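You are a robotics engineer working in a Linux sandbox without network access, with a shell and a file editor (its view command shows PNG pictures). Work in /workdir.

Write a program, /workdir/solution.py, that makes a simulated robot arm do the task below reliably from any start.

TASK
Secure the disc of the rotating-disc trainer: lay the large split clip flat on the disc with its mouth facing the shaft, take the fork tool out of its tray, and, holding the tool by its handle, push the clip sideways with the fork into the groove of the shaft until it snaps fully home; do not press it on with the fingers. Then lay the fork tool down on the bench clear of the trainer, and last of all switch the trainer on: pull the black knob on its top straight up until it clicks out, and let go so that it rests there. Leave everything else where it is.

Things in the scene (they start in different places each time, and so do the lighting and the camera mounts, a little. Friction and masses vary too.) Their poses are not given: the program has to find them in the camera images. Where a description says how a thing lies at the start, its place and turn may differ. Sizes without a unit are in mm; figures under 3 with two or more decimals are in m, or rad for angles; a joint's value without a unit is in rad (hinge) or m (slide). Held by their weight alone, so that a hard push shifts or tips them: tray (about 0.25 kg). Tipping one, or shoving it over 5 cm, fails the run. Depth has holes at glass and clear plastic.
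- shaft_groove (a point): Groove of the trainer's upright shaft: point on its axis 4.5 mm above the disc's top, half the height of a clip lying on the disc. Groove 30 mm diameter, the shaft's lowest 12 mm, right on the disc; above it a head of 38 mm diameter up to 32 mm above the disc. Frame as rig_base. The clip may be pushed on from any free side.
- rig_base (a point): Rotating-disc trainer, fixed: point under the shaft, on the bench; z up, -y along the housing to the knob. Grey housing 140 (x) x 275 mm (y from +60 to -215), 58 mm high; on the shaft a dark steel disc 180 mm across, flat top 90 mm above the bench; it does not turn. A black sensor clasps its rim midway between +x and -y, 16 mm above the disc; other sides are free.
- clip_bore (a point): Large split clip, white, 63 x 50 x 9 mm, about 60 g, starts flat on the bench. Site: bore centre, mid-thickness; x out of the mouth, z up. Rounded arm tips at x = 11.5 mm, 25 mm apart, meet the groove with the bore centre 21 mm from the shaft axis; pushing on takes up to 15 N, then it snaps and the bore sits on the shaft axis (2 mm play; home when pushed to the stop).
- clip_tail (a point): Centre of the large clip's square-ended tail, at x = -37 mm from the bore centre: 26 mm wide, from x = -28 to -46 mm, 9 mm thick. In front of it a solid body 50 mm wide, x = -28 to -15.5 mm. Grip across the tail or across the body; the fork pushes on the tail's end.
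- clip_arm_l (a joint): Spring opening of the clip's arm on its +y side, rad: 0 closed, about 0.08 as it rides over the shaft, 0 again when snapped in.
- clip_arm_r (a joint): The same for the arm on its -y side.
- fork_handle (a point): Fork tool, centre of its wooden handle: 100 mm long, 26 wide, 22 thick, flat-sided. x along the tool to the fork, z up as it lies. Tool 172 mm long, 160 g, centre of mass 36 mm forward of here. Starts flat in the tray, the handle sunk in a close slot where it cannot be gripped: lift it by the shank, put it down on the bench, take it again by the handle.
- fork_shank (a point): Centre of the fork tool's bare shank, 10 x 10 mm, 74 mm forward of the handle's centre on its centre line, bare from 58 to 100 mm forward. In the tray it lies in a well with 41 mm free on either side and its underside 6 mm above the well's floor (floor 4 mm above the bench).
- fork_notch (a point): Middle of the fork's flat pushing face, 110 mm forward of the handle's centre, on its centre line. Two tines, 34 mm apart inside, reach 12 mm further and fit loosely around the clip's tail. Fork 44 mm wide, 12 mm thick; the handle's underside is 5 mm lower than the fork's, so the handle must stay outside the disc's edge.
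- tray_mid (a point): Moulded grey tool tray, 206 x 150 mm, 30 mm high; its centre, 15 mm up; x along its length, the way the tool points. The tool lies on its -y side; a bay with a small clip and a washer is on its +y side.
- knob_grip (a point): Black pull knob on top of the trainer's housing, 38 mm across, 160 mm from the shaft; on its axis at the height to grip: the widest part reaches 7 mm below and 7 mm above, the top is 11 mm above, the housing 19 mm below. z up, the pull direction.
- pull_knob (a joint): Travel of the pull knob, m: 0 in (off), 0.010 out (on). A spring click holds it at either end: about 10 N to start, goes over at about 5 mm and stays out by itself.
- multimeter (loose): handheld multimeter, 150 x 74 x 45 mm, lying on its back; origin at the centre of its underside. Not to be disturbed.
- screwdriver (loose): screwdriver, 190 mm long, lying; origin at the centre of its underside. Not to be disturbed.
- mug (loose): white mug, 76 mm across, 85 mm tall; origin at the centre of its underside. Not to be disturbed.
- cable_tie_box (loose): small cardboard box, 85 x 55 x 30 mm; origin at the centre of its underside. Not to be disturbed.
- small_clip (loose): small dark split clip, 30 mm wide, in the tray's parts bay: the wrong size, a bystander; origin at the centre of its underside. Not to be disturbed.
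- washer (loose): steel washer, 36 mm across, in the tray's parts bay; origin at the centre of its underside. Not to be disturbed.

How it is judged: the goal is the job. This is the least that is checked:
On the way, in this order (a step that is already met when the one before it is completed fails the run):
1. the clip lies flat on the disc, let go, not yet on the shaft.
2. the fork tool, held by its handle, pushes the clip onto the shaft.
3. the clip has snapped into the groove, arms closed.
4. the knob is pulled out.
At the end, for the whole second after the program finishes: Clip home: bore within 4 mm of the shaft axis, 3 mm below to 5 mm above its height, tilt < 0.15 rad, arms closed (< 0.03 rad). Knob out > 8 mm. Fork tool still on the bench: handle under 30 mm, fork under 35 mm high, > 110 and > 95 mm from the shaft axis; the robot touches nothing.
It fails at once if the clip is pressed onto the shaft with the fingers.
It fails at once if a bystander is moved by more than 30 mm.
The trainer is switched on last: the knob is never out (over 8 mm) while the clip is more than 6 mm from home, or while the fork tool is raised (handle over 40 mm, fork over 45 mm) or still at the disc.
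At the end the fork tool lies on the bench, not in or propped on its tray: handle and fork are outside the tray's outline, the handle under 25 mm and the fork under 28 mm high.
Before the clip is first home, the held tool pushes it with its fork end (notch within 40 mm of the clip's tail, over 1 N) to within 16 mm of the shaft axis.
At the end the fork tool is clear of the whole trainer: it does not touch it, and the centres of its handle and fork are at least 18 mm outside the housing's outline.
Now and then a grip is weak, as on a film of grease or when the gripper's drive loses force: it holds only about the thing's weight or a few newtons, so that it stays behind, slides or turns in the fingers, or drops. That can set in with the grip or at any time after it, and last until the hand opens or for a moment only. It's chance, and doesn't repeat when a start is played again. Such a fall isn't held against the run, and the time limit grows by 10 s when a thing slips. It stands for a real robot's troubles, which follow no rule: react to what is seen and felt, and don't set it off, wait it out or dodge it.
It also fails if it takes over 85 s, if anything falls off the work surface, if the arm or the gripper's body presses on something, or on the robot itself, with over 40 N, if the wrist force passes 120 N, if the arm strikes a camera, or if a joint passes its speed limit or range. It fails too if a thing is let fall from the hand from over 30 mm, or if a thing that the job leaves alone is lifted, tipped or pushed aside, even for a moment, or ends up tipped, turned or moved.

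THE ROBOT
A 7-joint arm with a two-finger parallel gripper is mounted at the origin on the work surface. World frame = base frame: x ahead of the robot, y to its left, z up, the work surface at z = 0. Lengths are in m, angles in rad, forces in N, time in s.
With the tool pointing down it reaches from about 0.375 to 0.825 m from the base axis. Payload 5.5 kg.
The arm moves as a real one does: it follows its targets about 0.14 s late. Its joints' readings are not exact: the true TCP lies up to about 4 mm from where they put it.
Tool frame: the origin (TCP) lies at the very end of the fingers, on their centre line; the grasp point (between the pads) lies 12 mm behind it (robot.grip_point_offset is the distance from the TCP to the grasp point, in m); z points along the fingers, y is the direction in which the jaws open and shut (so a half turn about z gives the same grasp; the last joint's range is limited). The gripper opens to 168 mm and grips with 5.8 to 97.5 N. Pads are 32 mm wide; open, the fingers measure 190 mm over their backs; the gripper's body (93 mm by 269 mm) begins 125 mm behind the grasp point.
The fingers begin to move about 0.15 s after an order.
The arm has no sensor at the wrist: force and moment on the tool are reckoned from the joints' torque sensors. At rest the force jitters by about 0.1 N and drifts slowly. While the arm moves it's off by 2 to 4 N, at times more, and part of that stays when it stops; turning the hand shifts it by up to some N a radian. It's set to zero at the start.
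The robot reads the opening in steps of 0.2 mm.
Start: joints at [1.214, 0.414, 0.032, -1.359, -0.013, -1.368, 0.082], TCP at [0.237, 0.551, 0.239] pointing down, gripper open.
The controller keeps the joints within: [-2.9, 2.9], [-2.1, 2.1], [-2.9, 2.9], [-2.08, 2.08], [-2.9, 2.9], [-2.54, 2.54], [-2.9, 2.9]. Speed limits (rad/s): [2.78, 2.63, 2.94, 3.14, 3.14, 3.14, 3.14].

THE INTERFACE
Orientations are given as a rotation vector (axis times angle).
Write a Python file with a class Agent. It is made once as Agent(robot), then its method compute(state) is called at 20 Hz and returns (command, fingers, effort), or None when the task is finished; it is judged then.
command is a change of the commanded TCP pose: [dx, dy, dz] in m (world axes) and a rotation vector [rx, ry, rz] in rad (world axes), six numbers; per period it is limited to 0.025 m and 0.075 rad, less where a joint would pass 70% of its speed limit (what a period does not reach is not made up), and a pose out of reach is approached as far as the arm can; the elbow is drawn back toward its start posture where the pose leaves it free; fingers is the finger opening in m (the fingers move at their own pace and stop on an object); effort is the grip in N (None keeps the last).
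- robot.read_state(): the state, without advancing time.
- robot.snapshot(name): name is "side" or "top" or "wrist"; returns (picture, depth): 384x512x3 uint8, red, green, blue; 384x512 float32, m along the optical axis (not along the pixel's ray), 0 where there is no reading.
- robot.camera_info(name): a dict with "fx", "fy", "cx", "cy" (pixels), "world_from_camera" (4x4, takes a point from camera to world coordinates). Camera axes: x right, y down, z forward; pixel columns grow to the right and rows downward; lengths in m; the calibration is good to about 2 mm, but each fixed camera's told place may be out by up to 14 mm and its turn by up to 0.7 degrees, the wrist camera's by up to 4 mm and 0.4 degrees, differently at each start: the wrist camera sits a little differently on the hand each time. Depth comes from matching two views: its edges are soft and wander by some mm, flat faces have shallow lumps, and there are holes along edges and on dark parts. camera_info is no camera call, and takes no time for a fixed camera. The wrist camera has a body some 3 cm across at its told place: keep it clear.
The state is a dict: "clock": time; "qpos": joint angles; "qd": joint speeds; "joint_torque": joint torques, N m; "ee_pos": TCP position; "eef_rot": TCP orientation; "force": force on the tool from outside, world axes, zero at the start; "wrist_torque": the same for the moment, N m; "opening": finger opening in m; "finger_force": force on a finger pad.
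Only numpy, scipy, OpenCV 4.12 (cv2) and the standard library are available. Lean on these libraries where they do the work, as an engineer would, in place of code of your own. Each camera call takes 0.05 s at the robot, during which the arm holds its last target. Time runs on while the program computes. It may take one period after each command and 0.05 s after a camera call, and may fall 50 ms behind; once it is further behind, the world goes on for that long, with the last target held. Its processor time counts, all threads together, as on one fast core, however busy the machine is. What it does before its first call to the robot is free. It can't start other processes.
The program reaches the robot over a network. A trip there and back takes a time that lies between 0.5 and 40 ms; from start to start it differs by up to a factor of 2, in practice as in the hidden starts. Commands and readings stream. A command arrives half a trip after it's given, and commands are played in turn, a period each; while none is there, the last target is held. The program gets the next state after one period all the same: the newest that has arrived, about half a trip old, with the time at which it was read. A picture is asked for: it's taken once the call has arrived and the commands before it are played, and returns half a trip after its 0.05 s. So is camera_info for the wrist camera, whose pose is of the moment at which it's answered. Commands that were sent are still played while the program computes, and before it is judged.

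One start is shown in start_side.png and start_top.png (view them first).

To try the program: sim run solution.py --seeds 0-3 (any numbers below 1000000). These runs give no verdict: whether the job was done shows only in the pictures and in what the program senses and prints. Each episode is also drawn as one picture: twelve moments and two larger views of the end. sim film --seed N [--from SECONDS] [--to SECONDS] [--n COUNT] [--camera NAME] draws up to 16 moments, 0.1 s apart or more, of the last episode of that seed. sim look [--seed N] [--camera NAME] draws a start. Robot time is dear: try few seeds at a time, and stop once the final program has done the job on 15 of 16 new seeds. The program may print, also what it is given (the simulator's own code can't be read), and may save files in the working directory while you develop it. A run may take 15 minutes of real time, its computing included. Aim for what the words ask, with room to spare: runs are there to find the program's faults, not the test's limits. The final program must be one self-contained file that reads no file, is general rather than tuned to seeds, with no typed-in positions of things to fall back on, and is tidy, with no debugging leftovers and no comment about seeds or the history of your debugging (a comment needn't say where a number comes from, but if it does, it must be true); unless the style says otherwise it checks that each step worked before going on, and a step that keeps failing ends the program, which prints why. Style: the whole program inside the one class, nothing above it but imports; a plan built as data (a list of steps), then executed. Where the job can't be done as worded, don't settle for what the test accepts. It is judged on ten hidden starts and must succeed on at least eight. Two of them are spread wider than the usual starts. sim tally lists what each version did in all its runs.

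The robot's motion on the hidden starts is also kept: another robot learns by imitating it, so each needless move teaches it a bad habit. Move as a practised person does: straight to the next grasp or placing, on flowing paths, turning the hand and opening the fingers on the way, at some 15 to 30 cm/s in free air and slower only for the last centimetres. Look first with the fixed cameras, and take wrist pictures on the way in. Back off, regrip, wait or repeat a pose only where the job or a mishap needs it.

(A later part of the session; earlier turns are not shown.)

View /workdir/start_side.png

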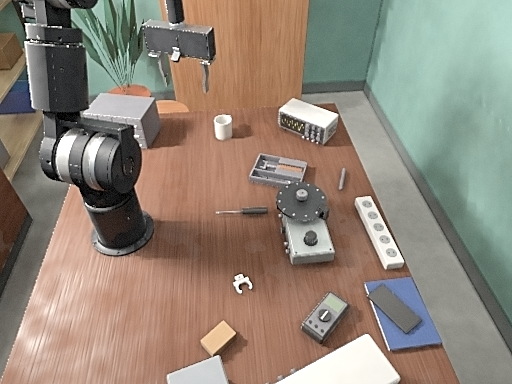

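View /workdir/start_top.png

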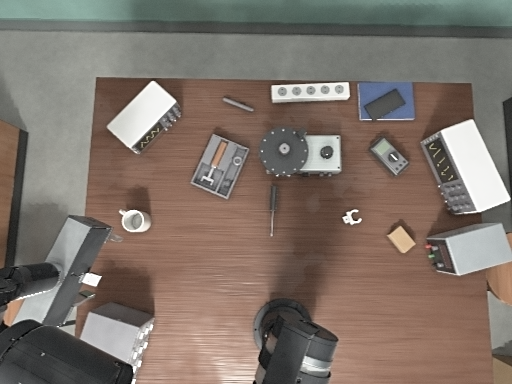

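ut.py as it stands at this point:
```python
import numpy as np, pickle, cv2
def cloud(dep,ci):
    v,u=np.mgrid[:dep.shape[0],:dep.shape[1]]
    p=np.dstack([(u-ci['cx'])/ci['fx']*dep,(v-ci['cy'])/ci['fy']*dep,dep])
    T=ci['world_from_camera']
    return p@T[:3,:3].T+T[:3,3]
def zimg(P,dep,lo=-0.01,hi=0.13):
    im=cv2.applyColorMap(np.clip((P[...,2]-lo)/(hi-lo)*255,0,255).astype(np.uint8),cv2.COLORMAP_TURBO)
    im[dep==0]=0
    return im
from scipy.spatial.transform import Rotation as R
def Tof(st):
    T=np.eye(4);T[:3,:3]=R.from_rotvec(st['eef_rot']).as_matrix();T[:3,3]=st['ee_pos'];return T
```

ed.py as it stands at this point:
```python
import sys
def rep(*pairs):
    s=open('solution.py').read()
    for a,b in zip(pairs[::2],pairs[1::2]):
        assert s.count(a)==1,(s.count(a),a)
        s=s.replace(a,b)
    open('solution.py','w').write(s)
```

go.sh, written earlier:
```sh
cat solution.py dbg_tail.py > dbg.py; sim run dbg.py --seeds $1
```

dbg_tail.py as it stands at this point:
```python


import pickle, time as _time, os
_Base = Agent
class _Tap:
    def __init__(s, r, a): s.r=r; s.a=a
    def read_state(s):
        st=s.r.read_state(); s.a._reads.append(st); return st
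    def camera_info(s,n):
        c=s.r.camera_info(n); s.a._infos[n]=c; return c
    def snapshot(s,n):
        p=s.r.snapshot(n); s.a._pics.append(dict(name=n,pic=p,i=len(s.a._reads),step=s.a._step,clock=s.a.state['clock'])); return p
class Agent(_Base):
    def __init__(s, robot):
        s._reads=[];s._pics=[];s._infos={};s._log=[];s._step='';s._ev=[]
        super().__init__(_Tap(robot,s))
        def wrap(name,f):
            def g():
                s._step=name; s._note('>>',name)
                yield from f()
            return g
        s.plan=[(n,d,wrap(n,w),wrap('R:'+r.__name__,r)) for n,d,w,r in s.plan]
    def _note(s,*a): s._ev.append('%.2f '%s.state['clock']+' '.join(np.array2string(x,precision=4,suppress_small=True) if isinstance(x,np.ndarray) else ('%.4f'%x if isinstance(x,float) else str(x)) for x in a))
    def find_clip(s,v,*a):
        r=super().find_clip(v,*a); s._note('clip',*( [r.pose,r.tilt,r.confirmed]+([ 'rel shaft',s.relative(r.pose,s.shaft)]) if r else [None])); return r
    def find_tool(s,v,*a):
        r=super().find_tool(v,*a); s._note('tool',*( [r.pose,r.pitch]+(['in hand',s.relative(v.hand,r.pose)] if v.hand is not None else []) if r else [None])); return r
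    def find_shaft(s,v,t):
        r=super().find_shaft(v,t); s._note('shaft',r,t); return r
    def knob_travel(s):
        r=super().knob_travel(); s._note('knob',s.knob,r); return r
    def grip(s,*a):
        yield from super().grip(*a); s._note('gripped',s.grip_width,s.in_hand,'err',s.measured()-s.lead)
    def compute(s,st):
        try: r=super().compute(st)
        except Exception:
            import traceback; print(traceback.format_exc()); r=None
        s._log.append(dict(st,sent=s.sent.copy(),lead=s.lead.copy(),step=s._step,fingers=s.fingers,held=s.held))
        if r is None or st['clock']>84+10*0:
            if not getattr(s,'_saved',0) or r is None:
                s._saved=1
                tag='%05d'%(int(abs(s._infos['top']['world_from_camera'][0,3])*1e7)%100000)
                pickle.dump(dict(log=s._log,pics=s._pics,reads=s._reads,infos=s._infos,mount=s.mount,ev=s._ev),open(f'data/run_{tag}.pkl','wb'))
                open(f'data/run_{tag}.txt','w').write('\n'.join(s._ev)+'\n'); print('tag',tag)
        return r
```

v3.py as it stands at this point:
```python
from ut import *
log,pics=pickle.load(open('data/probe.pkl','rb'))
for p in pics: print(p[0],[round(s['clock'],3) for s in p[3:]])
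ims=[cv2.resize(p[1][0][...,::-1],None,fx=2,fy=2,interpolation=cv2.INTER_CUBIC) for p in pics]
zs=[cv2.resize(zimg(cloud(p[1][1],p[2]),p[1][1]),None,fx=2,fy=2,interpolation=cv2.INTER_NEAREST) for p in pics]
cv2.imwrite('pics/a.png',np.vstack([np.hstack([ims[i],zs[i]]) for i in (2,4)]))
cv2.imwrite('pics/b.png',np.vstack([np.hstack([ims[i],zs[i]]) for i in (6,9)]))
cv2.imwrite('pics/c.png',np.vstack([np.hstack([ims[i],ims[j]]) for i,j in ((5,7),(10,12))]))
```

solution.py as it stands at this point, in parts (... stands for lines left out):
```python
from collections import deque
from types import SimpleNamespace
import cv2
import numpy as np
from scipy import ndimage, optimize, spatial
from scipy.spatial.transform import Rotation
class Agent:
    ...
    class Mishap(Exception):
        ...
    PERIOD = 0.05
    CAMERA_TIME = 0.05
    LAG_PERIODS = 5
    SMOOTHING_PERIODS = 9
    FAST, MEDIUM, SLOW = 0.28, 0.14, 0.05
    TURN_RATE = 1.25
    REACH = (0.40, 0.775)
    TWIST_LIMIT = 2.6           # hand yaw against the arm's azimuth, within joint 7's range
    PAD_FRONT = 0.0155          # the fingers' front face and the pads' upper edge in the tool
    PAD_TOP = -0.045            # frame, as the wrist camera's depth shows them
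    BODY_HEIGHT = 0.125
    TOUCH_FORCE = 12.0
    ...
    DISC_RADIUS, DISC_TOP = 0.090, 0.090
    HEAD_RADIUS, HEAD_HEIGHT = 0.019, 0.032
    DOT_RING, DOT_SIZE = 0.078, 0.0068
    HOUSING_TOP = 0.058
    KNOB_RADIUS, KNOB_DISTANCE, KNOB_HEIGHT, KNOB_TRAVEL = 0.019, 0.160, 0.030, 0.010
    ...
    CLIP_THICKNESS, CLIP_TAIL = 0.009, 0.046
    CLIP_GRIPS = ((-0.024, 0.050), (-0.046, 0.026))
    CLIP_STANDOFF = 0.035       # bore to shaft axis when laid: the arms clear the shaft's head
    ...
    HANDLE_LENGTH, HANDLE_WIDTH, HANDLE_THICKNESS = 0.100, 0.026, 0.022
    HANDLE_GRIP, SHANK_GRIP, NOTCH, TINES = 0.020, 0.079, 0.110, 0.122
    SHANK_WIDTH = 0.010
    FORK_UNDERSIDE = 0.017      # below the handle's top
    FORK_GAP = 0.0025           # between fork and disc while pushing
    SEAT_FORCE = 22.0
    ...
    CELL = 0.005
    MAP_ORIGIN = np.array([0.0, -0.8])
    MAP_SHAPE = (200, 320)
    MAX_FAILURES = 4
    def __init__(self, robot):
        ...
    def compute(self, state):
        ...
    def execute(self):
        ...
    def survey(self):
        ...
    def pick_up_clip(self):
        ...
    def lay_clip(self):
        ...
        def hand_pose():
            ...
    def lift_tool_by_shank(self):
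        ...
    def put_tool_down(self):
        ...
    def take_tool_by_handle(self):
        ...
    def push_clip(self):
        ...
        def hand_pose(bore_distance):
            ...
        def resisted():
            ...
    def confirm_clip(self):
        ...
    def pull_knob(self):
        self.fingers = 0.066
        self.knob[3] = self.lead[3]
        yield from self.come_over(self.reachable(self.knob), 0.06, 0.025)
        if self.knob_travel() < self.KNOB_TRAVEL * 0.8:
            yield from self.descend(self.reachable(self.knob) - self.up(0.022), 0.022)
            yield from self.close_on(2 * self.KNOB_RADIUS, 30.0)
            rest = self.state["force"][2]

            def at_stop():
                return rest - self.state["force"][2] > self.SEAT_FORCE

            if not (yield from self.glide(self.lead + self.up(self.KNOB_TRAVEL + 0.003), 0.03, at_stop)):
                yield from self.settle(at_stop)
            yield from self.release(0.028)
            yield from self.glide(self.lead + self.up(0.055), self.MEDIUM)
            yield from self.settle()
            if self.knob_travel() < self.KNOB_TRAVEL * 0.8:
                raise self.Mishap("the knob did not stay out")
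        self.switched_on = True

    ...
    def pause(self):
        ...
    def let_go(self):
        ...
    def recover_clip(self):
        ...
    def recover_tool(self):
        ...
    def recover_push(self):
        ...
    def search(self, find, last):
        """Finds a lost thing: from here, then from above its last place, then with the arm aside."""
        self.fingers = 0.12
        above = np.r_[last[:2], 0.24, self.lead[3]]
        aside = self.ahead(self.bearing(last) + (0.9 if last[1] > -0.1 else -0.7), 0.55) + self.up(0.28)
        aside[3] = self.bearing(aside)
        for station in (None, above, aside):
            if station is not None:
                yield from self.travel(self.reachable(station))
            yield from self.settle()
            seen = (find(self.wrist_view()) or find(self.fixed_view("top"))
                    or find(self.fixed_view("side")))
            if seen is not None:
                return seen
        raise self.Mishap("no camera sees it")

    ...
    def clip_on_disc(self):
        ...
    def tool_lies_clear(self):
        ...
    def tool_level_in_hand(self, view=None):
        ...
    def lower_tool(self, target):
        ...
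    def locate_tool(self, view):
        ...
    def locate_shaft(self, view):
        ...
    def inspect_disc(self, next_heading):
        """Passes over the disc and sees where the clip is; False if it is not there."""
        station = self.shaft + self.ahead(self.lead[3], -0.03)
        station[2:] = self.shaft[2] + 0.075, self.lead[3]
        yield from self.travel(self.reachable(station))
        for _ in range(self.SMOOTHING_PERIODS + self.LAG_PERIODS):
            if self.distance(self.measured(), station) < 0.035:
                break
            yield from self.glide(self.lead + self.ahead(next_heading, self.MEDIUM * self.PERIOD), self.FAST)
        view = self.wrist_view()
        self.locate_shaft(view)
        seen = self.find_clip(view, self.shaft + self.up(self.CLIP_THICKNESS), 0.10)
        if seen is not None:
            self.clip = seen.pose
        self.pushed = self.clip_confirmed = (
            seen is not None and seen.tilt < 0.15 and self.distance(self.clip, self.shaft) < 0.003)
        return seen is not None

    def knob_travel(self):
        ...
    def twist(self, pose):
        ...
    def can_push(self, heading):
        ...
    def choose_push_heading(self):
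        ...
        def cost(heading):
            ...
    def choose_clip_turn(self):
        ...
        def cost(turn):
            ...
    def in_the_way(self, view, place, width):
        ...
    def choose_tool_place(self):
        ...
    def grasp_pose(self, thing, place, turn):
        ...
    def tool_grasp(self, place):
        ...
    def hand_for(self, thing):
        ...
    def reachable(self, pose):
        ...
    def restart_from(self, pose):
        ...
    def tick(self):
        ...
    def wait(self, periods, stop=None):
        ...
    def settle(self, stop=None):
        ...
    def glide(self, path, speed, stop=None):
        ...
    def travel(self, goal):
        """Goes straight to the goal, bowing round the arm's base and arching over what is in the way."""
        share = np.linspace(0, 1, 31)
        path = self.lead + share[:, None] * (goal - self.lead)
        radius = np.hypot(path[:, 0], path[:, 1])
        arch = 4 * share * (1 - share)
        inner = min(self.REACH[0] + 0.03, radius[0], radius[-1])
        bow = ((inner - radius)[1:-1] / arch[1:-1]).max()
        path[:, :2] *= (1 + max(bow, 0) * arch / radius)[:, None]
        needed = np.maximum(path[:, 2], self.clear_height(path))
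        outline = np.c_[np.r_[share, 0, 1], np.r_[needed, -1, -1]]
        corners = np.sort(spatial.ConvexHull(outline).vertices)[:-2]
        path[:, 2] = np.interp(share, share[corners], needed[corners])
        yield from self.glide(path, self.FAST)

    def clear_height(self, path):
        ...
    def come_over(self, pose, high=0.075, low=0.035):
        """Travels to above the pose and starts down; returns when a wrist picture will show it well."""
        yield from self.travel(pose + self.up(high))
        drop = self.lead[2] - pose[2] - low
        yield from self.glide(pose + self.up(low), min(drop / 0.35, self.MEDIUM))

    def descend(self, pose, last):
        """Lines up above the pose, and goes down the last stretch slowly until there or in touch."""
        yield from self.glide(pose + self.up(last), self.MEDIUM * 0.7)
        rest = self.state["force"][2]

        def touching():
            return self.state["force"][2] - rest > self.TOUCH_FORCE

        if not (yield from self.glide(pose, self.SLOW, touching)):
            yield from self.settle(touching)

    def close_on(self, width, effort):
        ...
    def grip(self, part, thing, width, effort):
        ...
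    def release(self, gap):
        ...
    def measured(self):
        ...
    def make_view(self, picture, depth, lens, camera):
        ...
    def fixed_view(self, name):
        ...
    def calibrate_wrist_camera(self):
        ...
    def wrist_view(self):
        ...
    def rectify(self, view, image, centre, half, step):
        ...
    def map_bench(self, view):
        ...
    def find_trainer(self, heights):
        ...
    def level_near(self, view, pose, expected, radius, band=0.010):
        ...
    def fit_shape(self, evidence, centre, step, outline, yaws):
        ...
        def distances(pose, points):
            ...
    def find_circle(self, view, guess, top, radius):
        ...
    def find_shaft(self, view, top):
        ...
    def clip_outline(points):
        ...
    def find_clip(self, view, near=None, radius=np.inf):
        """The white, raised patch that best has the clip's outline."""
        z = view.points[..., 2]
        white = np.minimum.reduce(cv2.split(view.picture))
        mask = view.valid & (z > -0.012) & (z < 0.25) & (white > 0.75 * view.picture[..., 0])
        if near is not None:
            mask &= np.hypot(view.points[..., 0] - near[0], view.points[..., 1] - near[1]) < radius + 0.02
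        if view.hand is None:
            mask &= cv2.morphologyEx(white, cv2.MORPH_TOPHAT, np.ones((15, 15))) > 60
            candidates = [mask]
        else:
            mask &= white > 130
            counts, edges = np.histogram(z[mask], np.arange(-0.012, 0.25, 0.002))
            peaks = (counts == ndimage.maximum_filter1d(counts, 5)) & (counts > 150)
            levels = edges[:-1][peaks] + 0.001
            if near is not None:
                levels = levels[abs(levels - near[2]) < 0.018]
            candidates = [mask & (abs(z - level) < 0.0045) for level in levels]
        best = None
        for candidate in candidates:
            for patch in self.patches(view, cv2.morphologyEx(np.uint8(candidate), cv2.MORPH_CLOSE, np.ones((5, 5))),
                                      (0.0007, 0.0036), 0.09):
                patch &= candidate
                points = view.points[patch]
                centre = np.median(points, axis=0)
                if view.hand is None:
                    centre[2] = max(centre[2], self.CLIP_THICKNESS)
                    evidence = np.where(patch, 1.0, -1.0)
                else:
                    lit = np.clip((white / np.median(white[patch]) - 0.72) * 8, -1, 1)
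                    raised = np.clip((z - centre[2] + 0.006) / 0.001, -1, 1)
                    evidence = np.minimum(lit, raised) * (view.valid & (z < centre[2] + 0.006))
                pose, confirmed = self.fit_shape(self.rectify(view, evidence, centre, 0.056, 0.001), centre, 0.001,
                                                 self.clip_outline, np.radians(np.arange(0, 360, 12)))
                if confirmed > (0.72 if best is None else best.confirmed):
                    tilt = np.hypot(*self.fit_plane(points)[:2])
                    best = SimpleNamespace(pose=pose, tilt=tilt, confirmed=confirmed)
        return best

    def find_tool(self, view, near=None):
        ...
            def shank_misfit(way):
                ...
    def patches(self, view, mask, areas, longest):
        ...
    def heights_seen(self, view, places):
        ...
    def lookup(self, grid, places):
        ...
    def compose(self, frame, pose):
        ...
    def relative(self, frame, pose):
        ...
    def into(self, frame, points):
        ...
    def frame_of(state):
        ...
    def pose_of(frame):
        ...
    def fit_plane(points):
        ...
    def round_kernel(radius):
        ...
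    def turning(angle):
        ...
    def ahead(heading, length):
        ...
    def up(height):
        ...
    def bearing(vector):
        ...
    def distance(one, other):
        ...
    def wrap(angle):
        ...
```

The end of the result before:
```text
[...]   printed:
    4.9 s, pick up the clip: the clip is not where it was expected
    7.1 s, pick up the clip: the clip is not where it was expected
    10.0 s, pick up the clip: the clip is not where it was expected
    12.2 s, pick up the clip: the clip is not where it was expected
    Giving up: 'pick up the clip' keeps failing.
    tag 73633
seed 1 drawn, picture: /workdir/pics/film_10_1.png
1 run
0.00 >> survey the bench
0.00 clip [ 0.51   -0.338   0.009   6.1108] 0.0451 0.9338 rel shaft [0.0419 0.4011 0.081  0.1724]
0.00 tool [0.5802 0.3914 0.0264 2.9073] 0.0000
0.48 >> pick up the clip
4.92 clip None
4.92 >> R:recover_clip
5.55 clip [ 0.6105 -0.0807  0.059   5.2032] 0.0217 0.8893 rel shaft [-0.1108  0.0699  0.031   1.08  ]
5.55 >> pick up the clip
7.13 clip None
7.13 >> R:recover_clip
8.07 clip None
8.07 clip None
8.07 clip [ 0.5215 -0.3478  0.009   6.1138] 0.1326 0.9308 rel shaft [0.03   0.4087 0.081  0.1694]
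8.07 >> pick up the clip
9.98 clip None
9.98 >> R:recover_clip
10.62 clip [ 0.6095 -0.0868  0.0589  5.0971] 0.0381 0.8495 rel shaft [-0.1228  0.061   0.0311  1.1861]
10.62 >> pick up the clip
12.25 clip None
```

```bash
cd /workdir; cat > rp.py <<'E'
from ut import *
import sys
from solution import Agent
np.set_printoptions(precision=4,suppress=True,linewidth=200)
def load(tag): return pickle.load(open(f'data/run_{tag}.pkl','rb'))
class Fake:
    def __init__(s,d): s.d=d; s.k=0
    def camera_info(s,n): return s.d['infos'][n]
    def snapshot(s,n): s.k+=1; return s.d['pics'][s.k-1]['pic']
    def read_state(s): return next(s.it)
def agent(d):
    a=Agent(Fake(d)); a.compute(d['log'][0]); return a
def view(a,d,k):
    p=d['pics'][k]; a.robot.k=k
    if p['name']!='wrist': return a.fixed_view(p['name'])
    a.robot.it=iter(d['reads'][p['i']-1:p['i']+1]); return a.wrist_view()
def sheet(d,ks=None,f=1.0,cols=4):
    ims=[]
    for k,p in enumerate(d['pics']):
        if ks and k not in ks: continue
        im=cv2.resize(p['pic'][0][...,::-1].copy(),None,fx=f,fy=f);cv2.putText(im,f"{k} {p['clock']:.1f} {p['step']}",(4,im.shape[0]-8),0,.55,(0,255,255),2);ims.append(im)
    while len(ims)%cols: ims.append(ims[0]*0)
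    cv2.imwrite('pics/a.png',np.vstack([np.hstack(ims[i:i+cols]) for i in range(0,len(ims),cols)]))
def trace(d,t0,t1,n=1):
    for l in d['log'][::n]:
        if t0<=l['clock']<=t1: print('%.2f'%l['clock'],(l['sent']*[1e3,1e3,1e3,57.3]).round(1),(l['ee_pos']*1e3).round(1),l['force'].round(1),round(l['opening']*1e3,1),round(l['finger_force'],1),l['step'][:12])
if __name__=='__main__':
    d=load(sys.argv[1]);ks=[int(x) for x in sys.argv[2:]];sheet(d,ks,*((1.3,3) if ks else ()))
E
python3 rp.py 73633; python3 -c "
from rp import *
d=load('73633');trace(d,0,5.1,3);print([l['qpos'].round(2) for l in d['log'][:95:10]])"
```

View /workdir/pics/a.png

```text
0.00 [236.7 551.1 238.   66.8] [236.7 551.1 238. ] [0. 0. 0.] 167.7 0.0 survey the b
0.58 [237.6 549.2 239.2  67.5] [236.7 551.1 238.3] [ 0.1 -0.2 -0. ] 167.7 0.0 pick up the 
0.73 [243.9 536.  240.3  72.8] [236.8 551.2 239.1] [-1.5  0.4 -1.4] 160.3 0.0 pick up the 
0.88 [255.8 511.  236.2  82.7] [240.6 544.5 241.8] [-0.4  2.4 -0.1] 129.6 0.0 pick up the 
1.03 [268.9 483.3 230.1  93.4] [249.6 524.2 239.9] [0.7 1.5 1.1] 96.9 0.0 pick up the 
1.18 [282.3 454.6 224.  104.1] [262.7 497.1 235.2] [0.7 2.4 0.3] 73.8 0.0 pick up the 
1.33 [296.  425.1 218.  114.8] [276.6 468.8 229.5] [1.7 1.4 0.7] 72.1 0.0 pick up the 
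1.48 [309.8 394.5 211.9 125.5] [289.6 440.7 223.4] [1.3 3.1 1.4] 72.0 0.0 pick up the 
1.63 [323.7 363.  205.8 136.2] [303.1 411.2 217.3] [1.2 3.9 0.4] 72.0 0.0 pick up the 
1.78 [337.7 330.4 199.7 146.9] [317.5 380.  211.3] [1.3 4.6 0.2] 72.0 0.0 pick up the 
1.93 [351.6 296.7 193.6 157.6] [331.7 347.9 205.2] [ 1.8  5.3 -0.5] 72.0 0.0 pick up the 
2.08 [365.3 261.9 187.5 168.3] [345.9 314.8 199.1] [ 0.6  6.5 -0.7] 72.0 0.0 pick up the 
2.23 [378.5 226.2 181.4 179. ] [359.9 280.5 193.1] [1.1 5.7 0.1] 72.0 0.0 pick up the 
2.38 [391.2 189.5 175.3 189.7] [373.6 245.2 187. ] [-0.2  7.8 -0.5] 72.0 0.0 pick up the 
2.53 [403.2 152.2 169.2 200.4] [386.9 208.9 180.9] [-0.9  6.7 -0.6] 72.0 0.0 pick up the 
2.68 [414.2 114.3 163.2 211.1] [393.2 181.1 173.6] [-0.   2.2 -0.8] 72.0 0.0 pick up the 
2.83 [424.2  76.2 157.1 221.8] [393.1 187.8 170.4] [-1.9  7.4 -0.2] 72.0 0.0 pick up the 
2.98 [433.2  38.1 151.  232.5] [399.3 191.6 169.3] [-2.1  6.2  0.5] 72.0 0.0 pick up the 
3.13 [441.2   0.3 144.9 243.2] [407.7 192.7 163.9] [-2.   7.8  0.3] 72.0 0.0 pick up the 
3.28 [448.3 -36.9 138.8 253.9] [423.5 189.6 158.6] [-1.1  8.2 -0. ] 72.0 0.0 pick up the 
3.43 [454.5 -73.5 132.7 264.6] [437.4 175.2 154.8] [-1.4  8.7 -0.2] 72.0 0.0 pick up the 
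3.58 [ 460.  -109.3  126.6  275.3] [452.4 145.8 155. ] [-2.3  8.5 -1. ] 72.0 0.0 pick up the 
3.73 [ 464.8 -144.1  120.5  286. ] [465.  115.1 155.6] [-1.8  6.5 -0.5] 72.0 0.0 pick up the 
3.88 [ 469.2 -178.   114.4  296.7] [474.2  88.9 154.9] [-2.2  5.6  0.7] 72.0 0.0 pick up the 
4.03 [ 473.1 -211.   108.4  307.4] [474.4  73.9 156.2] [-3.7  7.6 -0.9] 72.0 0.0 pick up the 
4.18 [ 476.8 -243.   102.3  318.1] [473.2  63.4 158.4] [-3.4  7.4  0.3] 72.0 0.0 pick up the 
4.33 [ 480.2 -274.1   96.2  328.8] [474.9  49.5 152.4] [-2.4  5.5 -1.7] 72.0 0.0 pick up the 
4.48 [ 483.3 -304.1   90.   339.4] [458.6  37.8 164. ] [-2.2  4.2 -2.6] 72.0 0.0 pick up the 
4.63 [ 485.6 -326.7   81.3  347.6] [433.4  34.8 196.1] [-4.2  4.8  0.6] 72.0 0.0 pick up the 
4.78 [ 486.3 -333.7   66.8  350.1] [407.8  36.7 220.6] [-5.6  4.6  0.6] 72.0 0.0 pick up the 
5.02 [ 486.3 -333.8   51.6  350.1] [392.5  39.9 229.1] [-4.4  4.1  0.7] 72.0 0.0 R:recover_cl
[array([ 1.21,  0.41,  0.03, -1.36, -0.01, -1.37,  0.08]), array([ 1.19,  0.39,  0.04, -1.38, -0.01, -1.37, -0.04]), array([ 1.05,  0.28,  0.04, -1.58, -0.01, -1.28, -0.76]), array([ 0.89,  0.19,  0.01, -1.74, -0.  , -1.2 , -1.59]), array([ 0.7 ,  0.15, -0.06, -1.85,  0.01, -1.14, -2.47]), array([ 0.06,  0.05,  0.49, -2.  ,  0.01, -1.1 , -2.89]), array([-0.8 ,  0.09,  1.51, -2.07, -0.09, -1.12, -2.9 ]), array([-1.  ,  0.88,  2.11, -2.07, -0.66, -1.71, -2.89]), array([-0.75,  1.59,  2.62, -2.07, -0.74, -2.52, -2.88]), array([-0.71,  1.46,  2.79, -2.07, -0.33, -2.54, -2.9 ])]
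```

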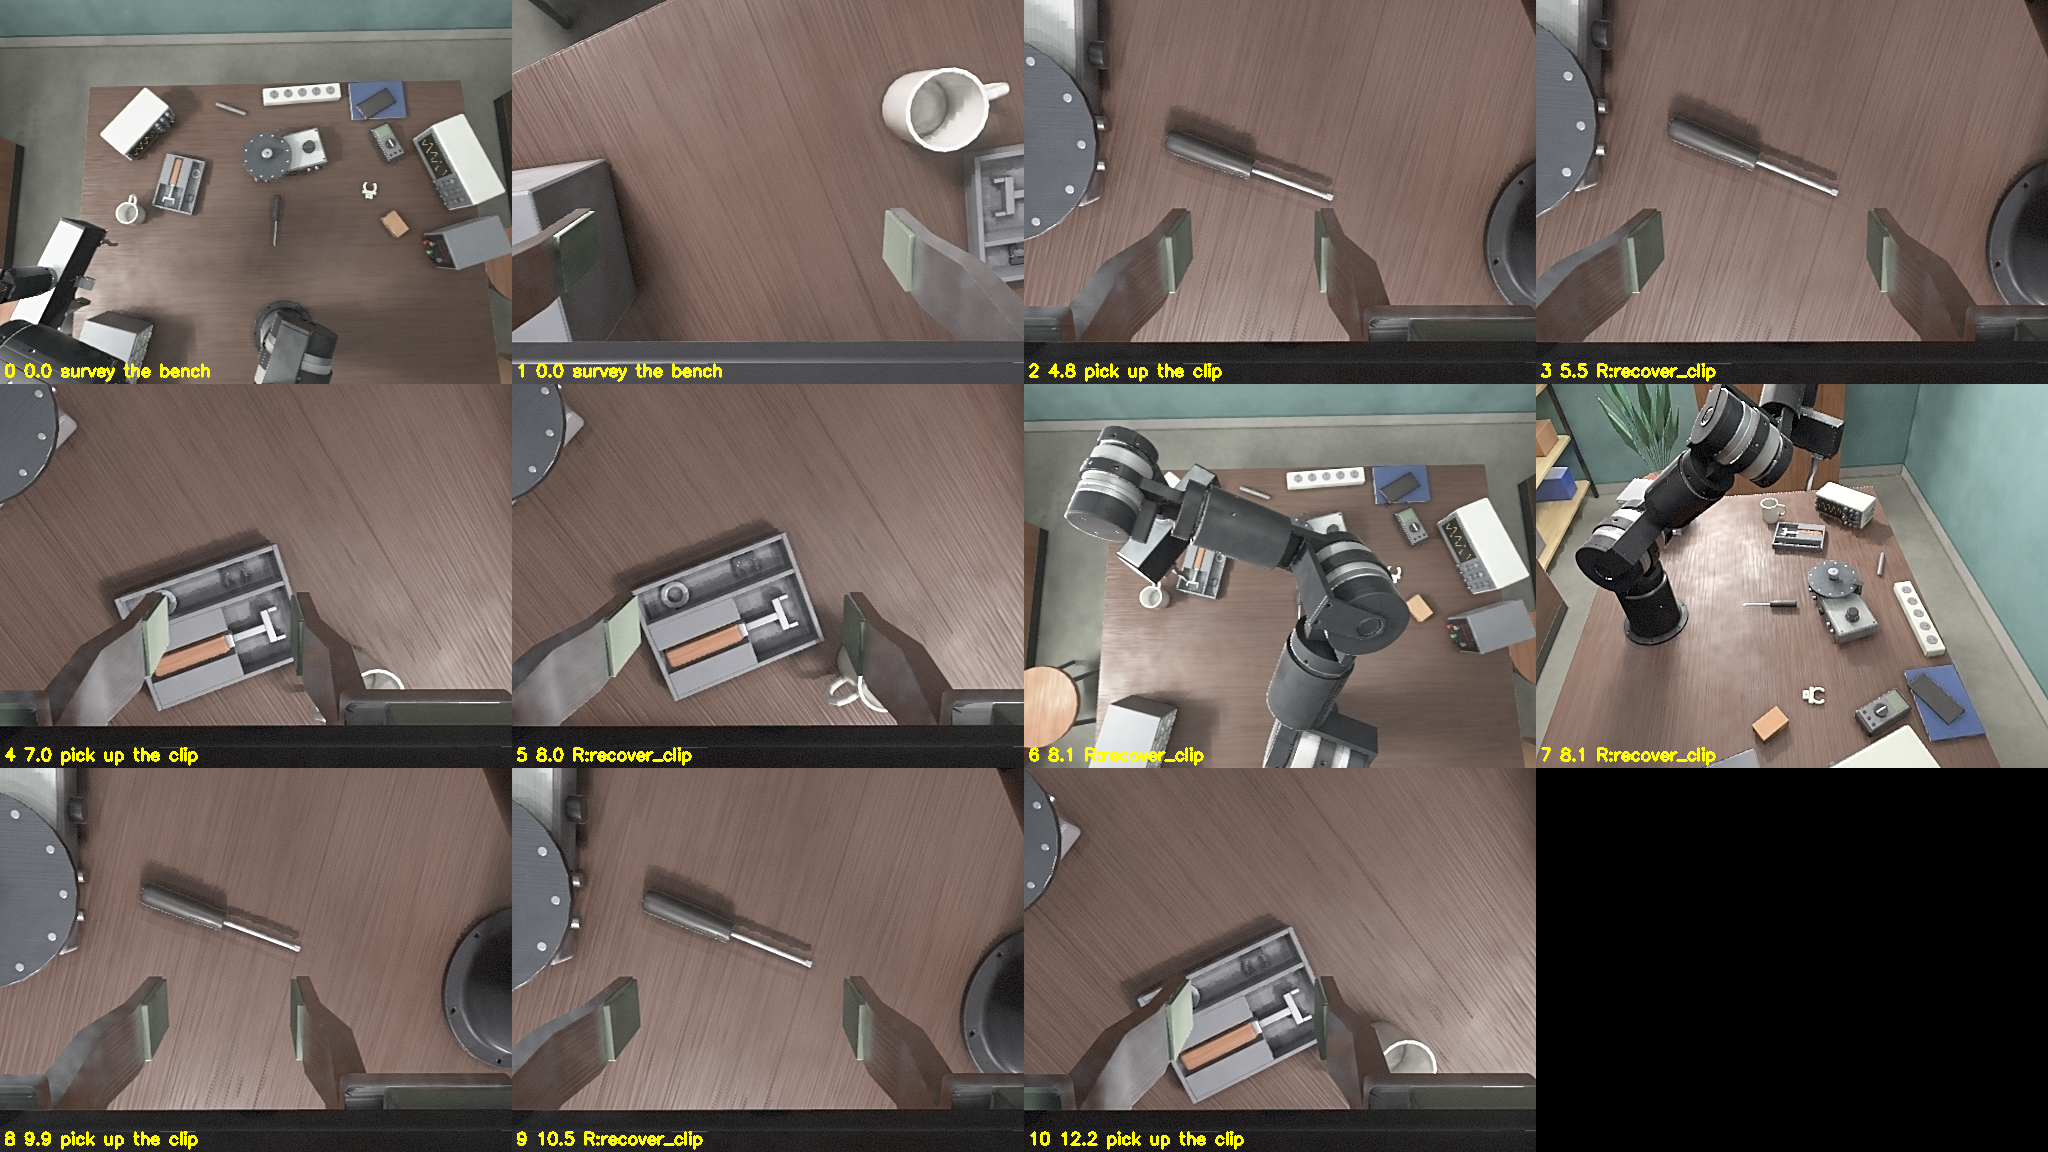

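```bash
cd /workdir; cat > e1.py <<'E'
from ed import rep
rep('''        path = self.lead + share[:, None] * (goal - self.lead)''','''        path = self.lead + share[:, None] * (self.reachable(goal) - self.lead)''',
'''        yield from self.travel(pose + self.up(high))
''','''        pose = self.reachable(pose)
        yield from self.travel(pose + self.up(high))
''',
'''        yield from self.glide(pose + self.up(last), self.MEDIUM * 0.7)
''','''        pose = self.reachable(pose)
        yield from self.glide(pose + self.up(last), self.MEDIUM * 0.7)
''',
"self.come_over(self.reachable(self.knob), 0.06","self.come_over(self.knob, 0.06",
"self.descend(self.reachable(self.knob) - ","self.descend(self.knob - ",
'''                yield from self.travel(self.reachable(station))
            yield''','''                yield from self.travel(station)
            yield''',
'''        yield from self.travel(self.reachable(station))
''','''        yield from self.travel(station)
''',
'''                    lit = np.clip(''','''                    around = z[(cv2.dilate(np.uint8(patch), np.ones((15, 15))) > 0) & ~patch & view.valid]
                    if np.mean(abs(around - centre[2]) < 0.003) > 0.35:
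                        continue
                    lit = np.clip(''')
E
python3 e1.py; rm data/run_*; sh go.sh 1; cat data/run_*.txt; python3 rp.py 73633
```

View /workdir/pics/a.png

```text
seed 1: ran (38.49 s, 0.61 s of it while the program computed)
  peaks (forces smoothed over 0.04 s; joint_speed as a share of its limit): {'wrist_N': 38.52, 'joint_speed': 0.47}
  printed:
    19.6 s, push the clip home: it slipped out of the fingers
    Done after 37.1 s.
    tag 73633
seed 1 drawn, picture: /workdir/pics/film_11_1.png
1 run
0.00 >> survey the bench
0.00 clip [ 0.51   -0.338   0.009   6.1108] 0.0451 0.9338 rel shaft [0.0419 0.4011 0.081  0.1724]
0.00 tool [0.5802 0.3914 0.0264 2.9073] 0.0000
0.47 >> pick up the clip
4.31 clip [ 0.5145 -0.3419  0.007   6.1137] 0.0179 0.9391 rel shaft [0.0379 0.4041 0.083  0.1694]
6.07 gripped 0.0498 [0.0243 0.     0.008  0.    ] err [-0.      0.0018 -0.001   0.0004]
6.27 >> lay the clip on the disc
8.50 shaft [0.6192 0.0456] 0.0885
8.50 clip [0.6247 0.0703 0.1578 4.5759] 0.0171 0.7839 rel shaft [ 0.0252 -0.0021 -0.0693  1.7073]
9.94 clip [0.6249 0.0804 0.0972 4.5342] 0.0078 0.8587 rel shaft [ 0.0353  0.0006 -0.0088  1.749 ]
10.24 >> lift the tool by its shank
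11.93 tool [0.5844 0.3847 0.0239 2.8888] 0.0056 in hand [ 0.0772  0.0071 -0.0865 -3.1056]
13.88 gripped 0.0097 [ 0.0792  0.      0.0173 -3.1416] err [-0.0002  0.      0.0002 -0.    ]
14.56 tool [0.5872 0.3848 0.0503 2.8903] 0.0058 in hand [ 0.0815  0.0002  0.0173 -3.14  ]
14.56 >> put the tool on the bench
15.96 tool [ 0.7064  0.2899  0.0622 -2.4009] 0.0033 in hand [ 0.0814  0.      0.0175 -3.1373]
17.34 tool [0.7055 0.2832 0.0196 3.9341] 0.0057 in hand [0.0772 0.0007 0.0162 3.1397]
17.34 >> take the tool by its handle
19.04 gripped 0.0257 [ 0.0196  0.      0.0161 -3.1416] err [ 0.0003  0.0002  0.0008 -0.    ]
19.29 >> push the clip home
19.59 >> R:recover_push
20.62 tool [0.7044 0.2846 0.02   3.9517] 0.0071 in hand [ 0.0316 -0.0033 -0.0382  3.0318]
20.62 >> take the tool by its handle
21.21 tool [0.7044 0.2845 0.0194 3.9491] 0.0099 in hand [ 0.0194  0.0006 -0.0628  3.1124]
23.01 gripped 0.0257 [ 0.0198  0.      0.0161 -3.1416] err [ 0.0001  0.0002  0.0007 -0.001 ]
23.26 >> push the clip home
24.19 tool [0.6618 0.2603 0.1414 4.4884] 0.0014 in hand [ 0.0204 -0.      0.0168 -3.1403]
27.68 tool [0.646  0.1983 0.1089 4.5425] 0.0020 in hand [ 0.0206 -0.0001  0.0169 -3.1407]
28.12 >> lay the tool down
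29.11 tool [0.6939 0.2995 0.0633 4.5428] 0.0118 in hand [ 0.0205 -0.0002  0.0166 -3.141 ]
30.54 tool [0.7002 0.3054 0.02   4.5427] 0.0066 in hand [ 0.0205 -0.0007  0.0152 -3.1397]
30.54 >> see that the clip is home
32.12 shaft [0.6202 0.0455] 0.0885
32.12 clip [0.6199 0.0459 0.0971 4.5417] 0.0074 0.8850 rel shaft [ 0.0004  0.0003 -0.0086  1.7415]
32.12 >> pull the knob
32.98 knob [ 0.6568 -0.1074  0.0901  1.4   ] 0.0023
37.11 knob [ 0.6573 -0.1083  0.1002  1.4   ] 0.0124
```

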